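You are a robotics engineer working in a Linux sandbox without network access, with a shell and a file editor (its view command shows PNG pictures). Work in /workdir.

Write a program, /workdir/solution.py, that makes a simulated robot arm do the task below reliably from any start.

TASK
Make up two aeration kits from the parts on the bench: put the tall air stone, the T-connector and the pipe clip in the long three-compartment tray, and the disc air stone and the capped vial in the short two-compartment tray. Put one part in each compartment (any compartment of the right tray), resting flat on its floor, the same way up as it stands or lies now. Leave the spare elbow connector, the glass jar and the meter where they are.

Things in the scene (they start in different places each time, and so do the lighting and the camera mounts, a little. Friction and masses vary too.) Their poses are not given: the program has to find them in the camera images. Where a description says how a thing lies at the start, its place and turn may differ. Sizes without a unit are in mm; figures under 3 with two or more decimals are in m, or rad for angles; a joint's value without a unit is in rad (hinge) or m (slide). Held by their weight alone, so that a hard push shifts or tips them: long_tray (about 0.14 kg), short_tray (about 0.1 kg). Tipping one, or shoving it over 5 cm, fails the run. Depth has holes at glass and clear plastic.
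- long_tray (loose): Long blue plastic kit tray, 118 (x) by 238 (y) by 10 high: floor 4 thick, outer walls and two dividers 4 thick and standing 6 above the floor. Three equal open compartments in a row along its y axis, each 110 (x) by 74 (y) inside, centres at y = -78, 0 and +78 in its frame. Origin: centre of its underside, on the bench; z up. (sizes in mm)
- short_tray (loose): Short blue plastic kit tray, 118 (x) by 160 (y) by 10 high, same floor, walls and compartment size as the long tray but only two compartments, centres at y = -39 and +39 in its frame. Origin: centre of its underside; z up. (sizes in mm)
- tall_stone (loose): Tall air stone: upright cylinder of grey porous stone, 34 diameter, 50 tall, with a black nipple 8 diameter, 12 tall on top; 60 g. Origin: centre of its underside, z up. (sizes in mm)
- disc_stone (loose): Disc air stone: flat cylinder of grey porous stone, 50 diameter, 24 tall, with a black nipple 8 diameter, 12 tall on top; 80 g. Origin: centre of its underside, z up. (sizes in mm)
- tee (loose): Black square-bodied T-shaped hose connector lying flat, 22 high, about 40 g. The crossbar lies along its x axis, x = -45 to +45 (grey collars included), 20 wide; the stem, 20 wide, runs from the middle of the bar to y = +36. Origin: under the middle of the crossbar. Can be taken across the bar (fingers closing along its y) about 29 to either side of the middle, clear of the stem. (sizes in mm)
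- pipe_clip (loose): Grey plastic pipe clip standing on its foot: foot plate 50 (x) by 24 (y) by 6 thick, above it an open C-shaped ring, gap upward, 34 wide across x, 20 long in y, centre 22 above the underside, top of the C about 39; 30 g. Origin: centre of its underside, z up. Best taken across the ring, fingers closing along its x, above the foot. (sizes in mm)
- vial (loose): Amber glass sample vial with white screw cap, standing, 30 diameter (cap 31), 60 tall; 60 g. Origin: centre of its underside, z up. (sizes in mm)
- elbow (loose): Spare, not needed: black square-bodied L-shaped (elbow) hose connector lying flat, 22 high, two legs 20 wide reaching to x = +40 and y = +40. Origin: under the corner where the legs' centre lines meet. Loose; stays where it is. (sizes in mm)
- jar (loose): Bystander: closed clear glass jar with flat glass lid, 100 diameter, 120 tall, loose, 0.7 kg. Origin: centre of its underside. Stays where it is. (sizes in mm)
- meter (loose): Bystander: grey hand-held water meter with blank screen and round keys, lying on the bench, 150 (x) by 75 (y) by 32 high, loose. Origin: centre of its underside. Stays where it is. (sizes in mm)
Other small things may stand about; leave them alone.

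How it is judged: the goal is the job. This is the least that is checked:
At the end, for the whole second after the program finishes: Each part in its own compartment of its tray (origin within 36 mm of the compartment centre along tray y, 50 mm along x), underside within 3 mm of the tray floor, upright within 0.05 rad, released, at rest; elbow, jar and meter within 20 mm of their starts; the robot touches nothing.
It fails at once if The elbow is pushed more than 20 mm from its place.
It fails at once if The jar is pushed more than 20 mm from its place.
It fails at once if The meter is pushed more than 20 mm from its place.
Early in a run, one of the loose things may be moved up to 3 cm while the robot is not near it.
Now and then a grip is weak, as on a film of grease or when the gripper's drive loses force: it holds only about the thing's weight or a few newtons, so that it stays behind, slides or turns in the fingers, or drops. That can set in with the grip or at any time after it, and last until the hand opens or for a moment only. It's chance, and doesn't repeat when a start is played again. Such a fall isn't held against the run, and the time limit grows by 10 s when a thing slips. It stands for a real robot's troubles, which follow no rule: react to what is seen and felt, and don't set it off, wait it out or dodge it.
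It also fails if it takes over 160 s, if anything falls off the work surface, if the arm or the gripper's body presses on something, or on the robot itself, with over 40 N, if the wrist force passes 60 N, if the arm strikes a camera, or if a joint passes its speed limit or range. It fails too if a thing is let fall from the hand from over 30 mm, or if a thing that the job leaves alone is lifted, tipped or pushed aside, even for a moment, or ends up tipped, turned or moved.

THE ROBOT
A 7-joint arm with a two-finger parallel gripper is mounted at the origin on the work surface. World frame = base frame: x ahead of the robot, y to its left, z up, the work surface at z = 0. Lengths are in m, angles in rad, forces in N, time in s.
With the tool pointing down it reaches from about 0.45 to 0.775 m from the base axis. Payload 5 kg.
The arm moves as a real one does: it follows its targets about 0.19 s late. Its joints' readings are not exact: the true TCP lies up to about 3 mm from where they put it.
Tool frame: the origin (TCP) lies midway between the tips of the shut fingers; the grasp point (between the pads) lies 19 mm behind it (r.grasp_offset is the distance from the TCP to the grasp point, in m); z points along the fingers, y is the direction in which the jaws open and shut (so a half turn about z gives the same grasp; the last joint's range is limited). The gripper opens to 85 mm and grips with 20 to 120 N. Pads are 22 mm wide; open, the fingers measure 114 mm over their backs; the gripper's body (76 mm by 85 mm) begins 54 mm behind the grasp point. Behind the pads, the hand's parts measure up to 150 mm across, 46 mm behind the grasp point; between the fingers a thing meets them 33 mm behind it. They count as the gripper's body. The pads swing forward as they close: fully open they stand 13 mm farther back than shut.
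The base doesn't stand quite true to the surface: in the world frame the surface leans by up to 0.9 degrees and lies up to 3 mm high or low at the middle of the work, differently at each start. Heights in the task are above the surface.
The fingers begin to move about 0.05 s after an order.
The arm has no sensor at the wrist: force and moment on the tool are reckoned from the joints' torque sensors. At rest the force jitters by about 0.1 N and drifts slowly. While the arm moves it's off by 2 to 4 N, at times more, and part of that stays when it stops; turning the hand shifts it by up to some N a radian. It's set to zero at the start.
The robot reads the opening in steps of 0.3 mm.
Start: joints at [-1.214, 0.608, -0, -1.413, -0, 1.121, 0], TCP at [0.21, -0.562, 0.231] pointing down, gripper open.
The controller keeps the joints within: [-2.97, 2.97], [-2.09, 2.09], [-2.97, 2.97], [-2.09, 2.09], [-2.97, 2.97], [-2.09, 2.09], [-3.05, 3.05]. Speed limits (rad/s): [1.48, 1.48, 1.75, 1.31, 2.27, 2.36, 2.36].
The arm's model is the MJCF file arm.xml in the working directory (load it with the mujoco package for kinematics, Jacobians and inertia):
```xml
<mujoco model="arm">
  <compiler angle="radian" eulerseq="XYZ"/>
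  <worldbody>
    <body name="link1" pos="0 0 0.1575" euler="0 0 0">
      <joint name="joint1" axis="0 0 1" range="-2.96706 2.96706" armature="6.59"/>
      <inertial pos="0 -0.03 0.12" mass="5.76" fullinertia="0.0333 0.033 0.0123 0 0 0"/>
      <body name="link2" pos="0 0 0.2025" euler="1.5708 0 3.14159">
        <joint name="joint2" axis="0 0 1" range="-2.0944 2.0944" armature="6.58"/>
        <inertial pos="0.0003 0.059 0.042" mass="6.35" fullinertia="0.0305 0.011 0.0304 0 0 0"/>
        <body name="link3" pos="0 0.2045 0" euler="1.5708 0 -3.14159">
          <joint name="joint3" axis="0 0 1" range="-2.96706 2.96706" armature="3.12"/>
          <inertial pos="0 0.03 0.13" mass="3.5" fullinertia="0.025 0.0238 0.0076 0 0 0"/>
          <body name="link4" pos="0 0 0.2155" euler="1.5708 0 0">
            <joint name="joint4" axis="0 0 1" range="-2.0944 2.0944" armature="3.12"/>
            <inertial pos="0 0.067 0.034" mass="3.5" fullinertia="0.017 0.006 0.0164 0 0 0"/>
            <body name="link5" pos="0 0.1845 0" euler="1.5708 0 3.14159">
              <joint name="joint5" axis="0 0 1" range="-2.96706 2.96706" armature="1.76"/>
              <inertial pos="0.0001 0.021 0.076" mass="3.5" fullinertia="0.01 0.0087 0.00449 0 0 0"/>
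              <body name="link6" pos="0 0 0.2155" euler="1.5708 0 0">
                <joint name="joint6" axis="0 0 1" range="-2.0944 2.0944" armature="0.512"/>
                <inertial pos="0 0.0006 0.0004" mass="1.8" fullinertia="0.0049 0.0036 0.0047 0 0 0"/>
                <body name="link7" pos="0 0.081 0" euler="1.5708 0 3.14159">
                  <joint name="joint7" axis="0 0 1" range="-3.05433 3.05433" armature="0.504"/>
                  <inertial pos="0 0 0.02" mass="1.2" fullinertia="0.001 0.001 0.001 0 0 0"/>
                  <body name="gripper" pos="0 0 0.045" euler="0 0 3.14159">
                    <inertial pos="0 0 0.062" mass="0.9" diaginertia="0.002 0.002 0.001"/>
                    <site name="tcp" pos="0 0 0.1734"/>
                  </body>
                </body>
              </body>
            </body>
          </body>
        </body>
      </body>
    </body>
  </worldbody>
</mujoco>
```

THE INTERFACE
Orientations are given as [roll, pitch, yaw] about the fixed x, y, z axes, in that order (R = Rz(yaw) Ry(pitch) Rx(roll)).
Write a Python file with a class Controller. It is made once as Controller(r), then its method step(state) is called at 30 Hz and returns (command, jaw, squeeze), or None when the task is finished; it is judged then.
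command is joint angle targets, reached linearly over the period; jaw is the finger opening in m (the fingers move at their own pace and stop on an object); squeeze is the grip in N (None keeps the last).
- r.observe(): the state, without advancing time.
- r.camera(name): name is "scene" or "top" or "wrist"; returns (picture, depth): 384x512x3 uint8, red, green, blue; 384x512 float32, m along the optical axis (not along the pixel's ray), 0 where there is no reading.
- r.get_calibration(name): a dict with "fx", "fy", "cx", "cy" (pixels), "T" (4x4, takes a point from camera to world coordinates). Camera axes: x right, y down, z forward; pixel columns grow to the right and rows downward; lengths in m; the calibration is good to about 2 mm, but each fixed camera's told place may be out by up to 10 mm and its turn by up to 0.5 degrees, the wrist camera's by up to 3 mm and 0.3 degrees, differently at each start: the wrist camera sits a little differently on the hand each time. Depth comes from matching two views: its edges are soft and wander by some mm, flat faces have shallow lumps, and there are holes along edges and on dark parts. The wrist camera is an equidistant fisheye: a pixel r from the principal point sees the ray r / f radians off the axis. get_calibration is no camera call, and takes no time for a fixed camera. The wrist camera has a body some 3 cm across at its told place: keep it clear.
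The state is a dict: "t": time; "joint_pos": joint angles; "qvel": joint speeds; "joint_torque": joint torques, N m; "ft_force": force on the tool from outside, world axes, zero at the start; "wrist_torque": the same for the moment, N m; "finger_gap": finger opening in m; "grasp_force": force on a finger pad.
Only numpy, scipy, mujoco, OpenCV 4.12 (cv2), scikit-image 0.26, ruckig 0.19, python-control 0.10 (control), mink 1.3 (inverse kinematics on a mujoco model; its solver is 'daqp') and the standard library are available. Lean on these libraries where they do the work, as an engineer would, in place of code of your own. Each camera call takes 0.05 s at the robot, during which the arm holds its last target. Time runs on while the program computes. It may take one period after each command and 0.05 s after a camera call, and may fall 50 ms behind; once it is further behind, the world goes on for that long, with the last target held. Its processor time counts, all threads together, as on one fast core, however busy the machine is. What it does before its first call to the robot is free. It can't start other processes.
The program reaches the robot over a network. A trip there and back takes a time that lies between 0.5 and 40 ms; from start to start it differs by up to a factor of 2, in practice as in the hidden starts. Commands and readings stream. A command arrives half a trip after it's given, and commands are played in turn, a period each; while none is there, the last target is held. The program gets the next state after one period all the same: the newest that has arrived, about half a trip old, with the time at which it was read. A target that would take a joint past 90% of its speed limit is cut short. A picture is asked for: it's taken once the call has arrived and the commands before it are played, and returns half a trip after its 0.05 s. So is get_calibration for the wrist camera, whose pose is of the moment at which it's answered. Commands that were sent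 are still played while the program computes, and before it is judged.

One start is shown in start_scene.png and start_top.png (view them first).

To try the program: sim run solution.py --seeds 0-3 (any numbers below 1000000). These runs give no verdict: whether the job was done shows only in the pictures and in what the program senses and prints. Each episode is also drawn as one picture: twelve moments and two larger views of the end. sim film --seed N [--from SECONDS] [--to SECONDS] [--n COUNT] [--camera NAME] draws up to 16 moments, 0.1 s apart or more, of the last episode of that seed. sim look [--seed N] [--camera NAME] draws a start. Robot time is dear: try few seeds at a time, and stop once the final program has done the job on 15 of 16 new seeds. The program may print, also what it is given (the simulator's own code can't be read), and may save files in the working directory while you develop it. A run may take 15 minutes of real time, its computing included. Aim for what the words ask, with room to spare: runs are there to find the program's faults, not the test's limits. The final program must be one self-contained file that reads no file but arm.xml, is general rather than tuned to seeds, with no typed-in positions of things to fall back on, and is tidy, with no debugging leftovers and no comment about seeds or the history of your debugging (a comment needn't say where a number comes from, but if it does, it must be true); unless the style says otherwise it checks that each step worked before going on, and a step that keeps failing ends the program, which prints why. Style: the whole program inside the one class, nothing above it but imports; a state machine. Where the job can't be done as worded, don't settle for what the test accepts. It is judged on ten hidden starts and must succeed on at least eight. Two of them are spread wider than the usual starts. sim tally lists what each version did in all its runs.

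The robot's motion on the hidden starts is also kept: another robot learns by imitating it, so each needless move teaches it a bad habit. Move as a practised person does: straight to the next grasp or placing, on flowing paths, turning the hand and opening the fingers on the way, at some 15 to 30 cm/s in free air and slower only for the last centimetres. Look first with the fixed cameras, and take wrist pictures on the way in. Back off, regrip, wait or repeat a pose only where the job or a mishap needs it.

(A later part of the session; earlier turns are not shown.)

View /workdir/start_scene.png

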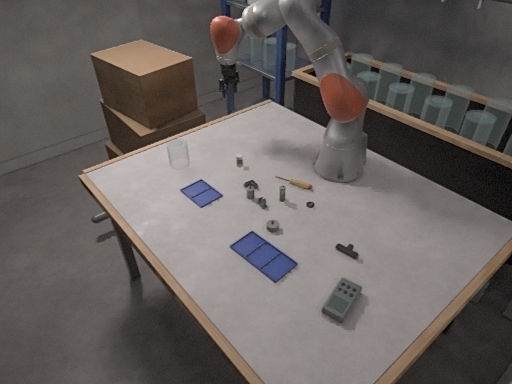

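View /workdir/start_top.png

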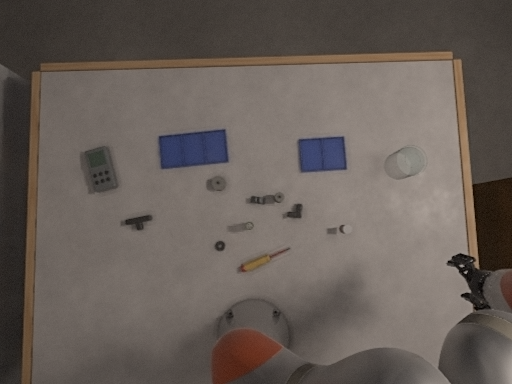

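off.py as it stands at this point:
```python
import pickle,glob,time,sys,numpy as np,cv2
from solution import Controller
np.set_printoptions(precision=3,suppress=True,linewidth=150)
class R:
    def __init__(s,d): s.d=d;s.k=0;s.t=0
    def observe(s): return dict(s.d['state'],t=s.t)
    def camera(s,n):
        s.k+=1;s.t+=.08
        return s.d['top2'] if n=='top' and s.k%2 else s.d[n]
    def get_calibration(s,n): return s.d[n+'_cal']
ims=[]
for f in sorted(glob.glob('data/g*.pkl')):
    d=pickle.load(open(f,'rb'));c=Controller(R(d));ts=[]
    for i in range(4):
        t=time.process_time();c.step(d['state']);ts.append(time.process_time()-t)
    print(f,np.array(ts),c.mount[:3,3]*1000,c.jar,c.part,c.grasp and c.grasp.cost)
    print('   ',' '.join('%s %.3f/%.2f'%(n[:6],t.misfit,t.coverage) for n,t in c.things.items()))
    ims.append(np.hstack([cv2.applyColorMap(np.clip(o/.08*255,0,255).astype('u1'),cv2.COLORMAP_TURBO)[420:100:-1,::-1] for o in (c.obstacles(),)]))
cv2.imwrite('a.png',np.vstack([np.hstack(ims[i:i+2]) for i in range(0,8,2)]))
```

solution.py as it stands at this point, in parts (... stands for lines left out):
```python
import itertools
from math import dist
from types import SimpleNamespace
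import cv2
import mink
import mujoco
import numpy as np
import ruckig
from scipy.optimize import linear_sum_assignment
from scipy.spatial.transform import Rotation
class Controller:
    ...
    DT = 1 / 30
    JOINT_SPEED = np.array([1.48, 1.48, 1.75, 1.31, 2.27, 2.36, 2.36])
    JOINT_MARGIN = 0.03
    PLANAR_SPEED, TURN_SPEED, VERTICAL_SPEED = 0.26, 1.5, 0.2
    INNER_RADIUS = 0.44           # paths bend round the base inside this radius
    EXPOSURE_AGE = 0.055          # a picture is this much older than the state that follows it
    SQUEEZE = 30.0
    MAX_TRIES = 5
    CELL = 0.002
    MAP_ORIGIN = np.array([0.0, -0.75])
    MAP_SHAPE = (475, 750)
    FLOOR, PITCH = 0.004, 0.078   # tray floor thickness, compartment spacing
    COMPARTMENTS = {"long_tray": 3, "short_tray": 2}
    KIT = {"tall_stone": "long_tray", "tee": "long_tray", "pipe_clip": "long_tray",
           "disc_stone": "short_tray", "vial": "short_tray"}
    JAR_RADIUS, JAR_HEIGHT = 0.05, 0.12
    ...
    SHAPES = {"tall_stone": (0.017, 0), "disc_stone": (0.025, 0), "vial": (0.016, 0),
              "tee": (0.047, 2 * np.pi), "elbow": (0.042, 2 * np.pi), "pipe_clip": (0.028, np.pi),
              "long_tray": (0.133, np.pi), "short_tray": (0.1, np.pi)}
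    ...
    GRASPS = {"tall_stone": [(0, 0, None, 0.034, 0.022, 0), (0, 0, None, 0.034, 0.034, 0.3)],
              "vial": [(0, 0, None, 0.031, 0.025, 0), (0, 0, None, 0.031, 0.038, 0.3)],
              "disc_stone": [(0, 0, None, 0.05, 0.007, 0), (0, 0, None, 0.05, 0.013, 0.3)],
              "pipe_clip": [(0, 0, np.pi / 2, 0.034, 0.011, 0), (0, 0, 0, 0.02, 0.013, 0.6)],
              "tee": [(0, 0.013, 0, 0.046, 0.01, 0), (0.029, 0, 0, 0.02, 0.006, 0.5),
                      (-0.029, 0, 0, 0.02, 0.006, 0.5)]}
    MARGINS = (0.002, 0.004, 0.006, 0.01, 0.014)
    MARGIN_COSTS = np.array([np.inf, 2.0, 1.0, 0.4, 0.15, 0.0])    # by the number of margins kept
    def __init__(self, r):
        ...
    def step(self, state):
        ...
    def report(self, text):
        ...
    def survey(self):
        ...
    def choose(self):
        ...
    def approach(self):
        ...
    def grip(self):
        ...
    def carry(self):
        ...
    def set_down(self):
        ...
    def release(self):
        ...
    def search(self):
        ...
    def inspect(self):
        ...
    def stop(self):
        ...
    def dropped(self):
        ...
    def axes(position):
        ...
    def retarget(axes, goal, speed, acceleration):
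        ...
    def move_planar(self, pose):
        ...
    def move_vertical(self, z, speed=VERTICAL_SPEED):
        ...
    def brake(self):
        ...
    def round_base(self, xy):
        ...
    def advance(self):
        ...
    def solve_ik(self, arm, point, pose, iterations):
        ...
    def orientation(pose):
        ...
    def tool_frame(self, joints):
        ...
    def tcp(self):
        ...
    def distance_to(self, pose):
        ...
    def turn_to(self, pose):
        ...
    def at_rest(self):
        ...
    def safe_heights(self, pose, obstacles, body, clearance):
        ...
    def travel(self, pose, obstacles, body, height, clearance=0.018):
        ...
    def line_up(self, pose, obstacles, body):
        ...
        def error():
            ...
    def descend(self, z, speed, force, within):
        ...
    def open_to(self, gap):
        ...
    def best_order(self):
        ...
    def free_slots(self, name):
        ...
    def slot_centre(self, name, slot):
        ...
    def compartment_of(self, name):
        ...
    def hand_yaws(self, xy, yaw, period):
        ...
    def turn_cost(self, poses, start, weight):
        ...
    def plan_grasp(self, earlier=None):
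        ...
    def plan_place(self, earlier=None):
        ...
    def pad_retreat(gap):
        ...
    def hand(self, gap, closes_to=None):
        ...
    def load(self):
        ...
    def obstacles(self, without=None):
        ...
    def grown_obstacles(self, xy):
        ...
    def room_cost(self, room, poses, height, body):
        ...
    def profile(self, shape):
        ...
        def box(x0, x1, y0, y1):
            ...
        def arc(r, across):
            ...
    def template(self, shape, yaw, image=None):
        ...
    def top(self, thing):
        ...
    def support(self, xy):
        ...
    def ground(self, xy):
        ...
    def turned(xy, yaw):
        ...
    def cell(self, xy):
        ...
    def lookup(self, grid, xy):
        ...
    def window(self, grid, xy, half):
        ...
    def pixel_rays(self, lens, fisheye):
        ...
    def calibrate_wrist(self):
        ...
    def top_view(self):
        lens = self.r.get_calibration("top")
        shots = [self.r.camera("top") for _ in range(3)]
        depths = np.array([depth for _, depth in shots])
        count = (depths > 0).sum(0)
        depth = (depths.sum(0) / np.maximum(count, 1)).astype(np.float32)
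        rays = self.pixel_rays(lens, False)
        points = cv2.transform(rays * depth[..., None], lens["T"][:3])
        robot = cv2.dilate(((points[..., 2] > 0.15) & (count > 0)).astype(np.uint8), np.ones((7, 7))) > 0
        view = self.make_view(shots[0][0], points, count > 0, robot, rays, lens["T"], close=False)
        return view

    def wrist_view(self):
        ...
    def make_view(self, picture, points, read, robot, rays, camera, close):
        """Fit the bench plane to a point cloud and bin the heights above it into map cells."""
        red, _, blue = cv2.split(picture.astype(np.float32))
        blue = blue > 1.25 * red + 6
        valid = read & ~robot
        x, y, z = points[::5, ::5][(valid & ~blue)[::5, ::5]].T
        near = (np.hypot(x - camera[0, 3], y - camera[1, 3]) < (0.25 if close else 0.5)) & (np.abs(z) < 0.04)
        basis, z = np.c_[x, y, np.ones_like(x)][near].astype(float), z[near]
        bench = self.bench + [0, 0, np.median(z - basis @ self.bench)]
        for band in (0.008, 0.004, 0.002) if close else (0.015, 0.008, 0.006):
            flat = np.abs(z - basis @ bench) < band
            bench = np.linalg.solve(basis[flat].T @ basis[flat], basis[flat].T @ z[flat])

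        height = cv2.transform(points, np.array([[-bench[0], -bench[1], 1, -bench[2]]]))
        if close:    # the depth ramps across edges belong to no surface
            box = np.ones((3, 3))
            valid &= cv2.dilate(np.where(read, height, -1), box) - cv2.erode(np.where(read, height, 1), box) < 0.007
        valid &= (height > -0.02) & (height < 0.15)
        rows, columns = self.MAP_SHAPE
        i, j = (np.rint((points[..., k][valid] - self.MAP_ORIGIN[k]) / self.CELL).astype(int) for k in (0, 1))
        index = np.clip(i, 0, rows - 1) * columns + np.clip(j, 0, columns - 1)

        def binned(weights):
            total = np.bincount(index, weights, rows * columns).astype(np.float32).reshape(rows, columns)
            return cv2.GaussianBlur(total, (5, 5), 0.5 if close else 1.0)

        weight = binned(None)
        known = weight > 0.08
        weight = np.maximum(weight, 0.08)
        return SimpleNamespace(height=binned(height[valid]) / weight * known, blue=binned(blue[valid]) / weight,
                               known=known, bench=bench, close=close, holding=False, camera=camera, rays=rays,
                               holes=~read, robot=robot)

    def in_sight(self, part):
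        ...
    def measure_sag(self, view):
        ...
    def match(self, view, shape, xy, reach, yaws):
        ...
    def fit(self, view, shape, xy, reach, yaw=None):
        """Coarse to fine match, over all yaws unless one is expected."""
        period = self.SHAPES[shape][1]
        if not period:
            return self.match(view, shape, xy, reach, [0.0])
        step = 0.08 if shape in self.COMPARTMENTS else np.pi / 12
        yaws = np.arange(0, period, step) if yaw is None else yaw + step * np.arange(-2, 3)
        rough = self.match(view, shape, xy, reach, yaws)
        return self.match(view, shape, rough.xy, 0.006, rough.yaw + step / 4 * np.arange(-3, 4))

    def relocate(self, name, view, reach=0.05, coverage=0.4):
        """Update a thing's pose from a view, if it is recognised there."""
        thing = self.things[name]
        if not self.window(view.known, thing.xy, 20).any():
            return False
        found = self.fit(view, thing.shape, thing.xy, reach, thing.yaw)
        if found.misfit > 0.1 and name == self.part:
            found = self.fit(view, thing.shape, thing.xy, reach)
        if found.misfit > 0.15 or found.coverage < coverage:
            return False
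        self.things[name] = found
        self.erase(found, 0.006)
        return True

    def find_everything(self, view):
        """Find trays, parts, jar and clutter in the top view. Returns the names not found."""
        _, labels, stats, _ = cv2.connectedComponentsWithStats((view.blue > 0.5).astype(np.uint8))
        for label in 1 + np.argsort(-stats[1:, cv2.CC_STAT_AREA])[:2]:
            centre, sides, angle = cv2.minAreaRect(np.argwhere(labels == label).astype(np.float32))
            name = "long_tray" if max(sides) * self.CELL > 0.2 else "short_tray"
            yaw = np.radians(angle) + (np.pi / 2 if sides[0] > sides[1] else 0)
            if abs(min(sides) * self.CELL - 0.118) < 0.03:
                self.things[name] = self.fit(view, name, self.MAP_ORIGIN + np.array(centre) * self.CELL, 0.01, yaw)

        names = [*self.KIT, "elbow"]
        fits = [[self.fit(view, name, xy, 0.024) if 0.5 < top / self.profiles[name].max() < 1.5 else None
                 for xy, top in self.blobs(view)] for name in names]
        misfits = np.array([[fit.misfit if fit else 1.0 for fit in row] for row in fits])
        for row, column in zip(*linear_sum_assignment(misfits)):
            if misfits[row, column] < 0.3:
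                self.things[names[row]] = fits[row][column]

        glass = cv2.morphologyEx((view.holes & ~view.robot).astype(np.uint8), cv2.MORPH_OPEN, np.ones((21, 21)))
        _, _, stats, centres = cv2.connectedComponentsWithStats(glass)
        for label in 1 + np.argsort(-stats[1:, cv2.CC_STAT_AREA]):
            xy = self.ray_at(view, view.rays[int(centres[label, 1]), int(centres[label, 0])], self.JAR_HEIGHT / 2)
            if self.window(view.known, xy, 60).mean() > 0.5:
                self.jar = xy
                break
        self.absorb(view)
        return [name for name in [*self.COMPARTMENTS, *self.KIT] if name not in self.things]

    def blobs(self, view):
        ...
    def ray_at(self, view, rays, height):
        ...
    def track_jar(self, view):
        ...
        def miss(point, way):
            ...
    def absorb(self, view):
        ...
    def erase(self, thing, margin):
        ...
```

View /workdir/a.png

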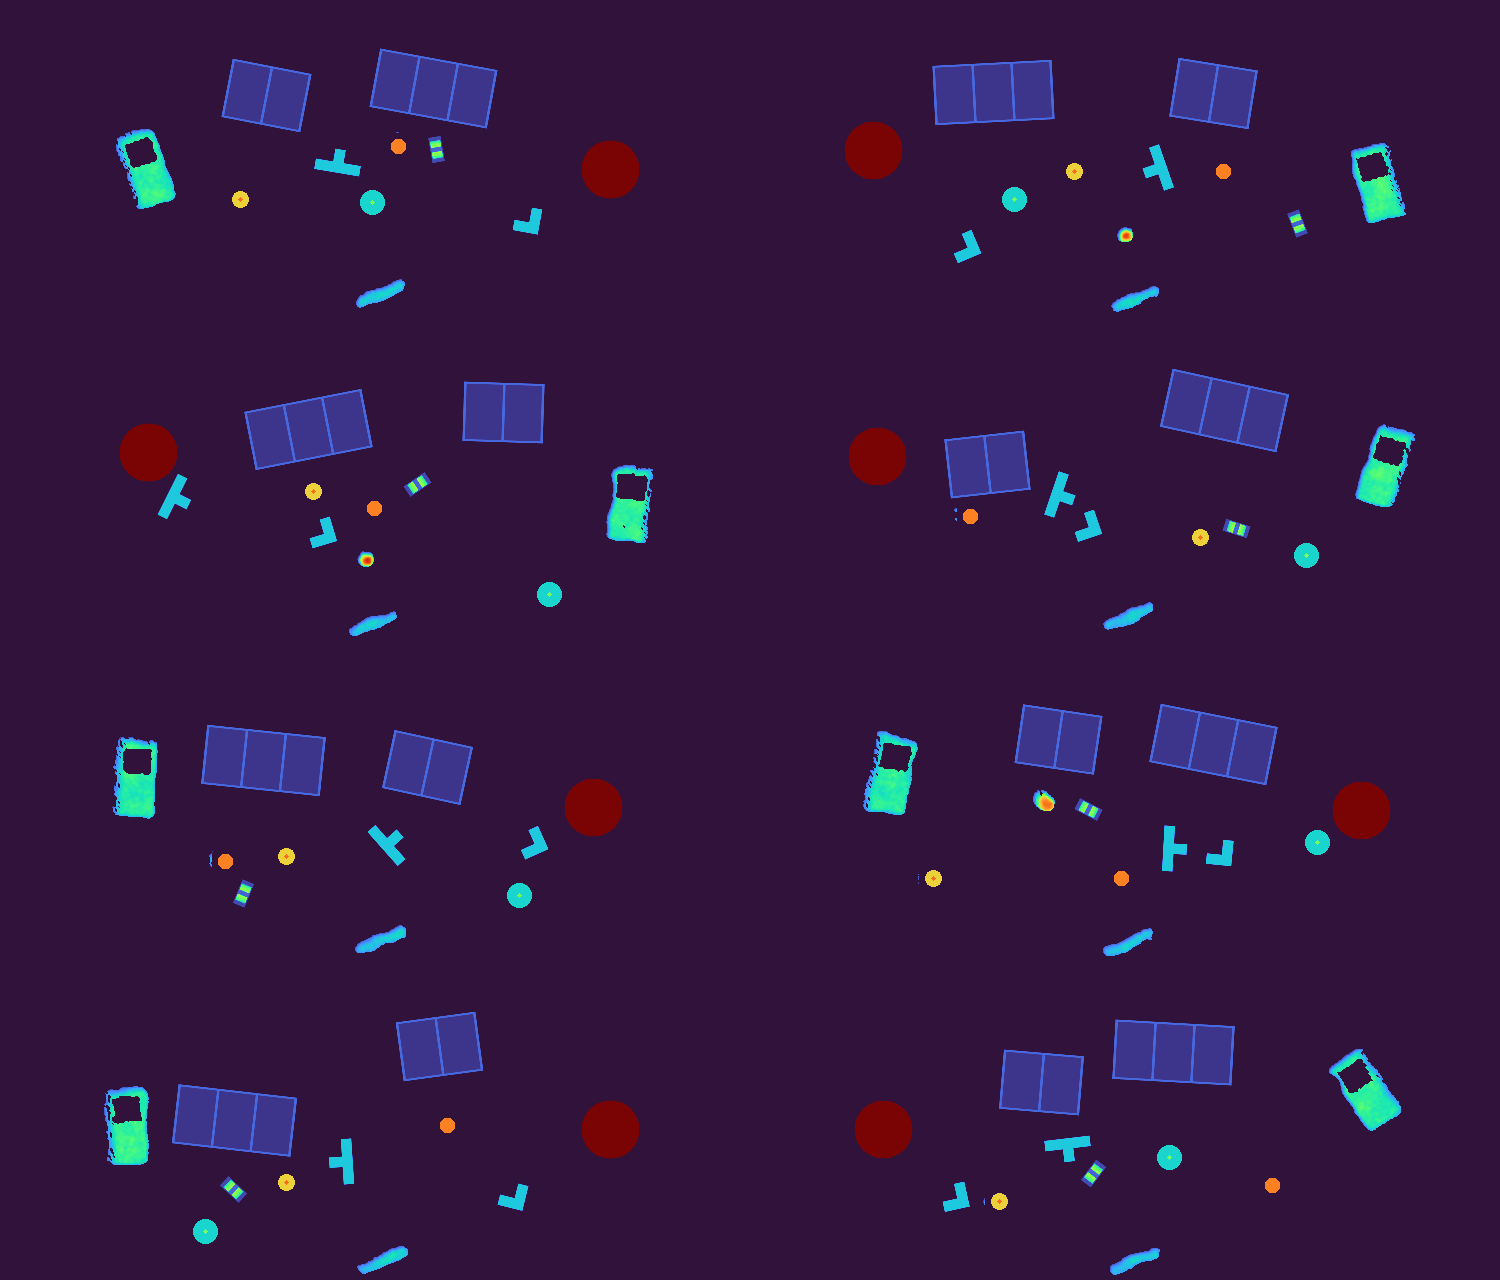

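```bash
cd /workdir; cat > off2.py <<'E'
exec(open('off.py').read().split('ims=[]')[0])
rows=[]
for f in sorted(glob.glob('data/g*.pkl')):
    d=pickle.load(open(f,'rb'));c=Controller(R(d));c.calibrate_wrist();v=c.top_view();row=[]
    for xy,top in c.blobs(v):
        if top<.043: continue
        a=c.fit(v,'vial',xy,.024);b=c.fit(v,'tall_stone',xy,.024)
        w=c.window(v.height,a.xy,3)
        cal=d['top_cal'];p=np.linalg.solve(cal['T'],[*a.xy,v.bench@[*a.xy,1]+.06,1]);u=int(round(p[0]/p[2]*cal['fx']+cal['cx']));vv=int(round(p[1]/p[2]*cal['fy']+cal['cy']))
        im=d['top'][0];g=im[vv-2:vv+3,u-2:u+3].mean()/np.median(im[vv-12:vv+13,u-12:u+13])
        print(f[5:7],xy,'top %.3f med %.3f vial %.3f stone %.3f bright %.2f'%(top,np.median(w),a.misfit,b.misfit,g))
        row.append(cv2.resize(im[vv-12:vv+13,u-12:u+13,::-1],(150,150),interpolation=cv2.INTER_CUBIC))
    rows.append(np.vstack(row+[row[0]*0]*(3-len(row))))
cv2.imwrite('a.png',np.hstack(rows))
E
python off2.py
```

View /workdir/a.png

```text
g0 [0.442 0.269] top 0.054 med 0.053 vial 0.085 stone 0.061 bright 0.56
g0 [ 0.552 -0.049] top 0.062 med 0.061 vial 0.065 stone 0.076 bright 1.04
g1 [ 0.369 -0.003] top 0.066 med 0.062 vial 0.082 stone 0.120 bright 0.95
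g1 [0.499 0.102] top 0.054 med 0.053 vial 0.063 stone 0.040 bright 0.63
g1 [ 0.499 -0.199] top 0.061 med 0.060 vial 0.075 stone 0.083 bright 1.10
g2 [0.361 0.015] top 0.068 med 0.065 vial 0.065 stone 0.107 bright 0.82
g2 [0.466 0.   ] top 0.058 med 0.058 vial 0.027 stone 0.030 bright 1.00
g2 [0.499 0.123] top 0.052 med 0.052 vial 0.096 stone 0.067 bright 0.52
g3 [ 0.406 -0.153] top 0.054 med 0.053 vial 0.053 stone 0.030 bright 0.68
g3 [0.449 0.313] top 0.058 med 0.058 vial 0.094 stone 0.089 bright 1.12
g4 [0.399 0.304] top 0.061 med 0.061 vial 0.212 stone 0.216 bright 1.04
g4 [0.408 0.177] top 0.052 med 0.052 vial 0.074 stone 0.040 bright 0.54
g5 [0.364 0.386] top 0.055 med 0.055 vial 0.109 stone 0.086 bright 0.56
g5 [0.365 0.006] top 0.068 med 0.065 vial 0.068 stone 0.121 bright 0.80
g5 [0.518 0.16 ] top 0.061 med 0.061 vial 0.107 stone 0.116 bright 1.14
g6 [0.396 0.176] top 0.051 med 0.051 vial 0.081 stone 0.056 bright 0.60
g6 [ 0.512 -0.147] top 0.060 med 0.058 vial 0.072 stone 0.069 bright 1.04
g7 [0.358 0.253] top 0.054 med 0.053 vial 0.132 stone 0.104 bright 0.61
g7 [ 0.389 -0.3  ] top 0.060 med 0.058 vial 0.084 stone 0.085 bright 0.98
```

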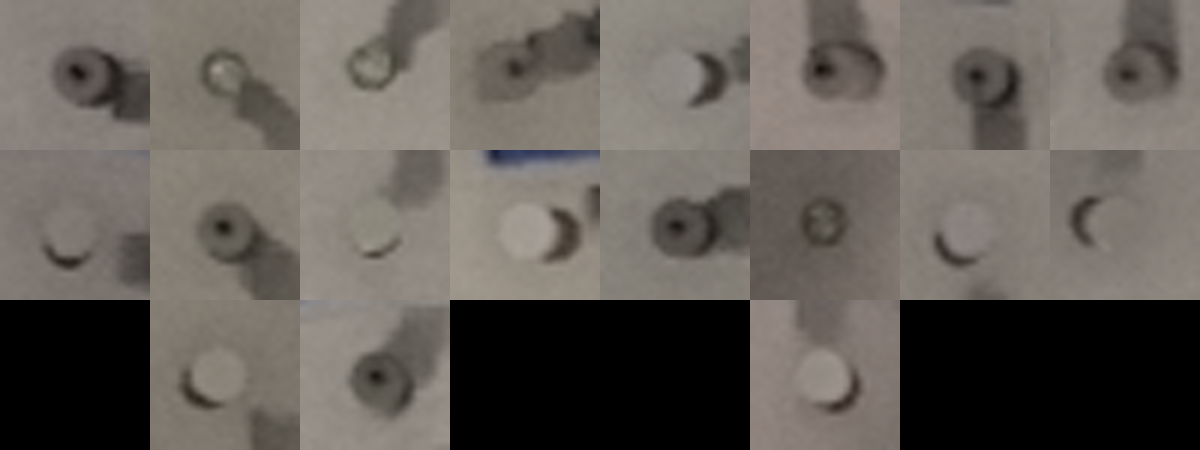

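```bash
cd /workdir; cat > ed.py <<'E'
def ed(*pairs):
    s=open('solution.py').read()
    for a,b in zip(pairs[::2],pairs[1::2]):
        assert s.count(a)==1,(s.count(a),a)
        s=s.replace(a,b)
    open('solution.py','w').write(s)
E
python - <<'E'
from ed import ed
ed('''        if not period:
            return self.match(view, shape, xy, reach, [0.0])
''','''        if not period:
            found = self.match(view, shape, xy, reach, [0.0])
            found.misfit += self.wrong_top(view, found)
            return found
''','''    def relocate(self''','''    def wrong_top(self, view, thing):
        """Extra misfit for a cylinder whose top has the wrong height or, seen from afar, the wrong shade."""
        profile = self.profiles[thing.shape]
        top = self.window(view.known, thing.xy, 4)
        if not top.any():
            return 1.0
        height = np.median(self.window(view.height, thing.xy, 4)[top]) - self.support(thing.xy)
        misfit = 25 * max(0, abs(height - np.median(profile[profile > 0])) - 0.003)
        if not view.close and not self.support(thing.xy):
            shade = self.window(view.shade, thing.xy, 4)[top].mean() / np.median(self.window(view.shade, thing.xy, 22))
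            misfit += max(0, 0.95 - shade if thing.shape == "vial" else shade - 0.85)
        return misfit

    def relocate(self''',
'''        known = weight > 0.08
''','''        known = weight > (0.08 if close else 0.18)
''',
'''        red, _, blue = cv2.split(picture.astype(np.float32))
''','''        red, green, blue = cv2.split(picture.astype(np.float32))
''',
'''holes=~read, robot=robot)''','''holes=~read, robot=robot, shade=None if close else binned(green[valid]) / weight)''',
'''        names = [*self.KIT, "elbow"]
''','''        names, blobs = [*self.KIT, "elbow"], self.blobs(view)
''','for xy, top in self.blobs(view)]','for xy, top in blobs]',
'0.5 < top / self.profiles[name].max() < 1.5','0.6 < top / self.profiles[name].max() < 1.4',
'''        view = self.make_view(shots[0][0], points, count > 0, robot, rays, lens["T"], close=False)
        return view''','''        return self.make_view(shots[0][0], points, count > 0, robot, rays, lens["T"], close=False)''',
'misfits[row, column] < 0.3','misfits[row, column] < 0.4')
E
python off2.py; python off.py | grep -v '^ '
cat > tail.py <<'E'

import pickle as _pk, time as _tm, os as _os
_Base = Controller
class Controller(_Base):
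    def __init__(s, r):
        s._log=[];s._cams=[];s._ev=[]
        class P:
            grasp_offset=r.grasp_offset
            def observe(_): 
                o=r.observe();s._cams.append(('obs',o));return o
            def camera(_,n):
                o=r.camera(n);s._cams.append((n,o));return o
            def get_calibration(_,n):
                o=r.get_calibration(n);s._cams.append(('cal'+n,o));return o
        super().__init__(P())
    def report(s,t):
        s._ev.append(t);super().report(t)
    def fit(s,view,shape,xy,reach,yaw=None):
        f=super().fit(view,shape,xy,reach,yaw)
        if view.close and (shape.startswith(s.part) or shape==s.KIT[s.part]): print('     %.2f fit %s %s d=%s dyaw=%.2f mis %.3f cov %.2f'%(s.sensed['t'],s.state.__name__,shape,np.round((f.xy-xy)*1000,1),0 if yaw is None else f.yaw-yaw,f.misfit,f.coverage))
        return f
    def step(s,st):
        t0=_tm.process_time();n0=s.state.__name__
        try: o=super().step(st)
        except Exception:
            s._dump();raise
        n=s.state.__name__
        s._log.append(dict(st=st,name=n,cmd=np.r_[s.planar.position,s.vertical.position],tcp=s.tcp(),cpu=_tm.process_time()-t0,jaw=s.jaw,nc=len(s._cams)))
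        if n!=n0 and n=='carry': print('     grip %s cost %.2f gap %.1f w %.0f F %.0f'%(s.part,s.grasp.cost,s.grasp.gap*1000,s.grasp.width*1000,st['grasp_force']))
        if n!=n0 and n=='release': print('     down cost %.2f sag %.1f dz %.1f Fz %.1f'%(s.place.cost,s.sag*1000,(s.tcp()[2]-s.place.z)*1000,st['ft_force'][2]))
        if o is None: s._dump()
        return o
    def _dump(s):
        f='/workdir/data/r%d.pkl'%(int(_tm.time()*100)%10000000);print(f)
        _pk.dump((s._log,s._cams,s._ev),open(f,'wb'))
E
cat > go.sh <<'E'
cd /workdir; cat solution.py tail.py > dbg.py; sim run dbg.py --seeds $1
E
bash go.sh 0-1
```

```text
g0 [0.442 0.267] top 0.054 med 0.053 vial 0.604 stone 0.042 bright 0.56
g0 [ 0.551 -0.048] top 0.062 med 0.061 vial 0.052 stone 0.436 bright 1.04
g1 [ 0.37  -0.004] top 0.066 med 0.062 vial 0.155 stone 0.250 bright 0.95
g1 [0.499 0.101] top 0.054 med 0.053 vial 0.508 stone 0.039 bright 0.63
g1 [ 0.497 -0.198] top 0.061 med 0.060 vial 0.059 stone 0.477 bright 1.10
g2 [0.361 0.015] top 0.068 med 0.065 vial 0.215 stone 0.322 bright 0.82
g2 [0.466 0.   ] top 0.058 med 0.058 vial 0.033 stone 0.288 bright 1.00
g2 [0.498 0.123] top 0.052 med 0.052 vial 0.651 stone 0.058 bright 0.52
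g3 [ 0.406 -0.153] top 0.054 med 0.053 vial 0.506 stone 0.030 bright 0.68
g3 [0.448 0.31 ] top 0.058 med 0.058 vial 0.064 stone 0.432 bright 1.12
g4 [0.398 0.3  ] top 0.061 med 0.060 vial 0.128 stone 0.522 bright 1.04
g4 [0.408 0.177] top 0.052 med 0.052 vial 0.624 stone 0.039 bright 0.54
g5 [0.363 0.382] top 0.056 med 0.055 vial 0.549 stone 0.093 bright 0.58
g5 [0.366 0.005] top 0.068 med 0.065 vial 0.182 stone 0.398 bright 0.80
g5 [0.517 0.158] top 0.061 med 0.061 vial 0.059 stone 0.567 bright 1.14
g6 [0.396 0.174] top 0.051 med 0.051 vial 0.632 stone 0.053 bright 0.60
g6 [ 0.512 -0.147] top 0.060 med 0.059 vial 0.067 stone 0.375 bright 1.05
g7 [0.358 0.253] top 0.054 med 0.053 vial 0.557 stone 0.077 bright 0.61
g7 [ 0.39  -0.297] top 0.060 med 0.059 vial 0.054 stone 0.347 bright 0.98
data/g0_18816.pkl [0.776 0.016 0.007 0.001] [  74.03   -11.795 -141.743] [ 0.501 -0.472] disc_stone 0.12541331465208413
data/g1_18848.pkl [0.653 0.012 0.005 0.001] [  71.364  -11.445 -141.733] [0.54  0.503] pipe_clip 0.011970732609179422
data/g2_19172.pkl [0.764 0.016 0.005 0.001] [  73.099   -9.381 -141.751] [0.576 0.453] disc_stone 0.004573406416834772
data/g3_19190.pkl [0.841 0.016 0.005 0.001] [  72.722  -12.273 -141.707] [0.568 0.494] disc_stone 0.007592186368092164
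data/g4_24441.pkl [0.802 0.015 0.005 0.001] [  69.963  -12.048 -141.735] [ 0.505 -0.438] disc_stone 0.009770886009203244
data/g5_24586.pkl [0.78  0.015 0.005 0.001] [  70.948  -11.317 -141.726] [ 0.501 -0.474] disc_stone 0.4913599127776213
data/g6_25974.pkl [0.69  0.012 0.007 0.001] [  72.197  -10.521 -141.766] [ 0.501 -0.472] tee 0.19225665155256724
data/g7_26186.pkl [0.686 0.015 0.005 0.001] [  71.898  -12.352 -141.72 ] [0.502 0.482] vial 0.012882459552243453
seed 0: ran (17.07 s, 0.42 s of it while the program computed)
  peaks (forces smoothed over 0.04 s; joint_speed as a share of its limit): {'wrist_N': 22.0, 'joint_speed': 0.65}
  printed:
         2.47 fit approach disc_stone d=[-5.5 -0.7] dyaw=0.00 mis 0.023 cov 0.99
         grip disc_stone cost 0.01 gap 48.6 w 50 F 28
         6.68 fit carry short_tray d=[-8.1 -1.4] dyaw=-0.01 mis 0.037 cov 0.29
         down cost 0.50 sag 1.8 dz 0.8 Fz 12.2
         8.40 fit release disc_stone d=[-0.2  0.4] dyaw=0.00 mis 0.025 cov 0.99
      8.40 s  disc_stone placed
         9.52 fit approach vial d=[-8.1 -0.6] dyaw=0.00 mis 0.042 cov 0.97
         10.52 fit grip short_tray d=[2.3 1.8] dyaw=0.00 mis 0.017 cov 0.90
         grip vial cost 0.13 gap 30.0 w 31 F 29
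         11.73 fit carry short_tray d=[-2.6  0.1] dyaw=0.00 mis 0.023 cov 0.82
         down cost 0.12 sag 0.5 dz 1.0 Fz 9.6
         13.42 fit release vial d=[-0.6  2.3] dyaw=0.00 mis 0.080 cov 0.98
     13.42 s  vial placed
         14.47 fit approach tee d=[ 4.6 13.7] dyaw=-0.01 mis 0.030 cov 0.92
     15.70 s  giving up: no room to set tee down
    /workdir/data/r1518162.pkl
seed 1: ran (18.92 s, 0.39 s of it while the program computed)
  peaks (forces smoothed over 0.04 s; joint_speed as a share of its limit): {'wrist_N': 25.7, 'joint_speed': 0.65}
  printed:
         2.30 fit approach disc_stone d=[  8.6 -12.7] dyaw=0.00 mis 0.024 cov 0.99
         grip disc_stone cost 0.00 gap 49.0 w 50 F 27
         5.48 fit carry short_tray d=[  7.6 -12.6] dyaw=-0.00 mis 0.029 cov 0.62
         down cost 0.42 sag 0.0 dz 0.2 Fz 3.5
         7.60 fit release disc_stone d=[-0.3  0.3] dyaw=0.00 mis 0.021 cov 0.99
      7.60 s  disc_stone placed
         9.45 fit approach pipe_clip d=[  5.  -12.8] dyaw=0.05 mis 0.048 cov 0.90
         10.68 fit grip long_tray d=[  6.6 -14.3] dyaw=0.01 mis 0.030 cov 0.29
         grip pipe_clip cost 0.07 gap 33.5 w 34 F 30
         12.40 fit carry long_tray d=[  7.1 -14.4] dyaw=0.01 mis 0.032 cov 0.85
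         down cost 0.01 sag 0.0 dz 0.1 Fz 8.9
         14.62 fit release pipe_clip d=[1. 1.] dyaw=0.02 mis 0.130 cov 0.99
         14.62 fit release pipe_clip d=[1. 1.] dyaw=0.00 mis 0.130 cov 0.99
     14.62 s  pipe_clip placed
         16.23 fit approach tee d=[  9.8 -12. ] dyaw=-0.03 mis 0.032 cov 0.98
     17.57 s  giving up: no room to set tee down
    /workdir/data/r1518390.pkl
seed 0 drawn, picture: /workdir/pics/film_12_0.png
seed 1 drawn, picture: /workdir/pics/film_12_1.png
2 run
```

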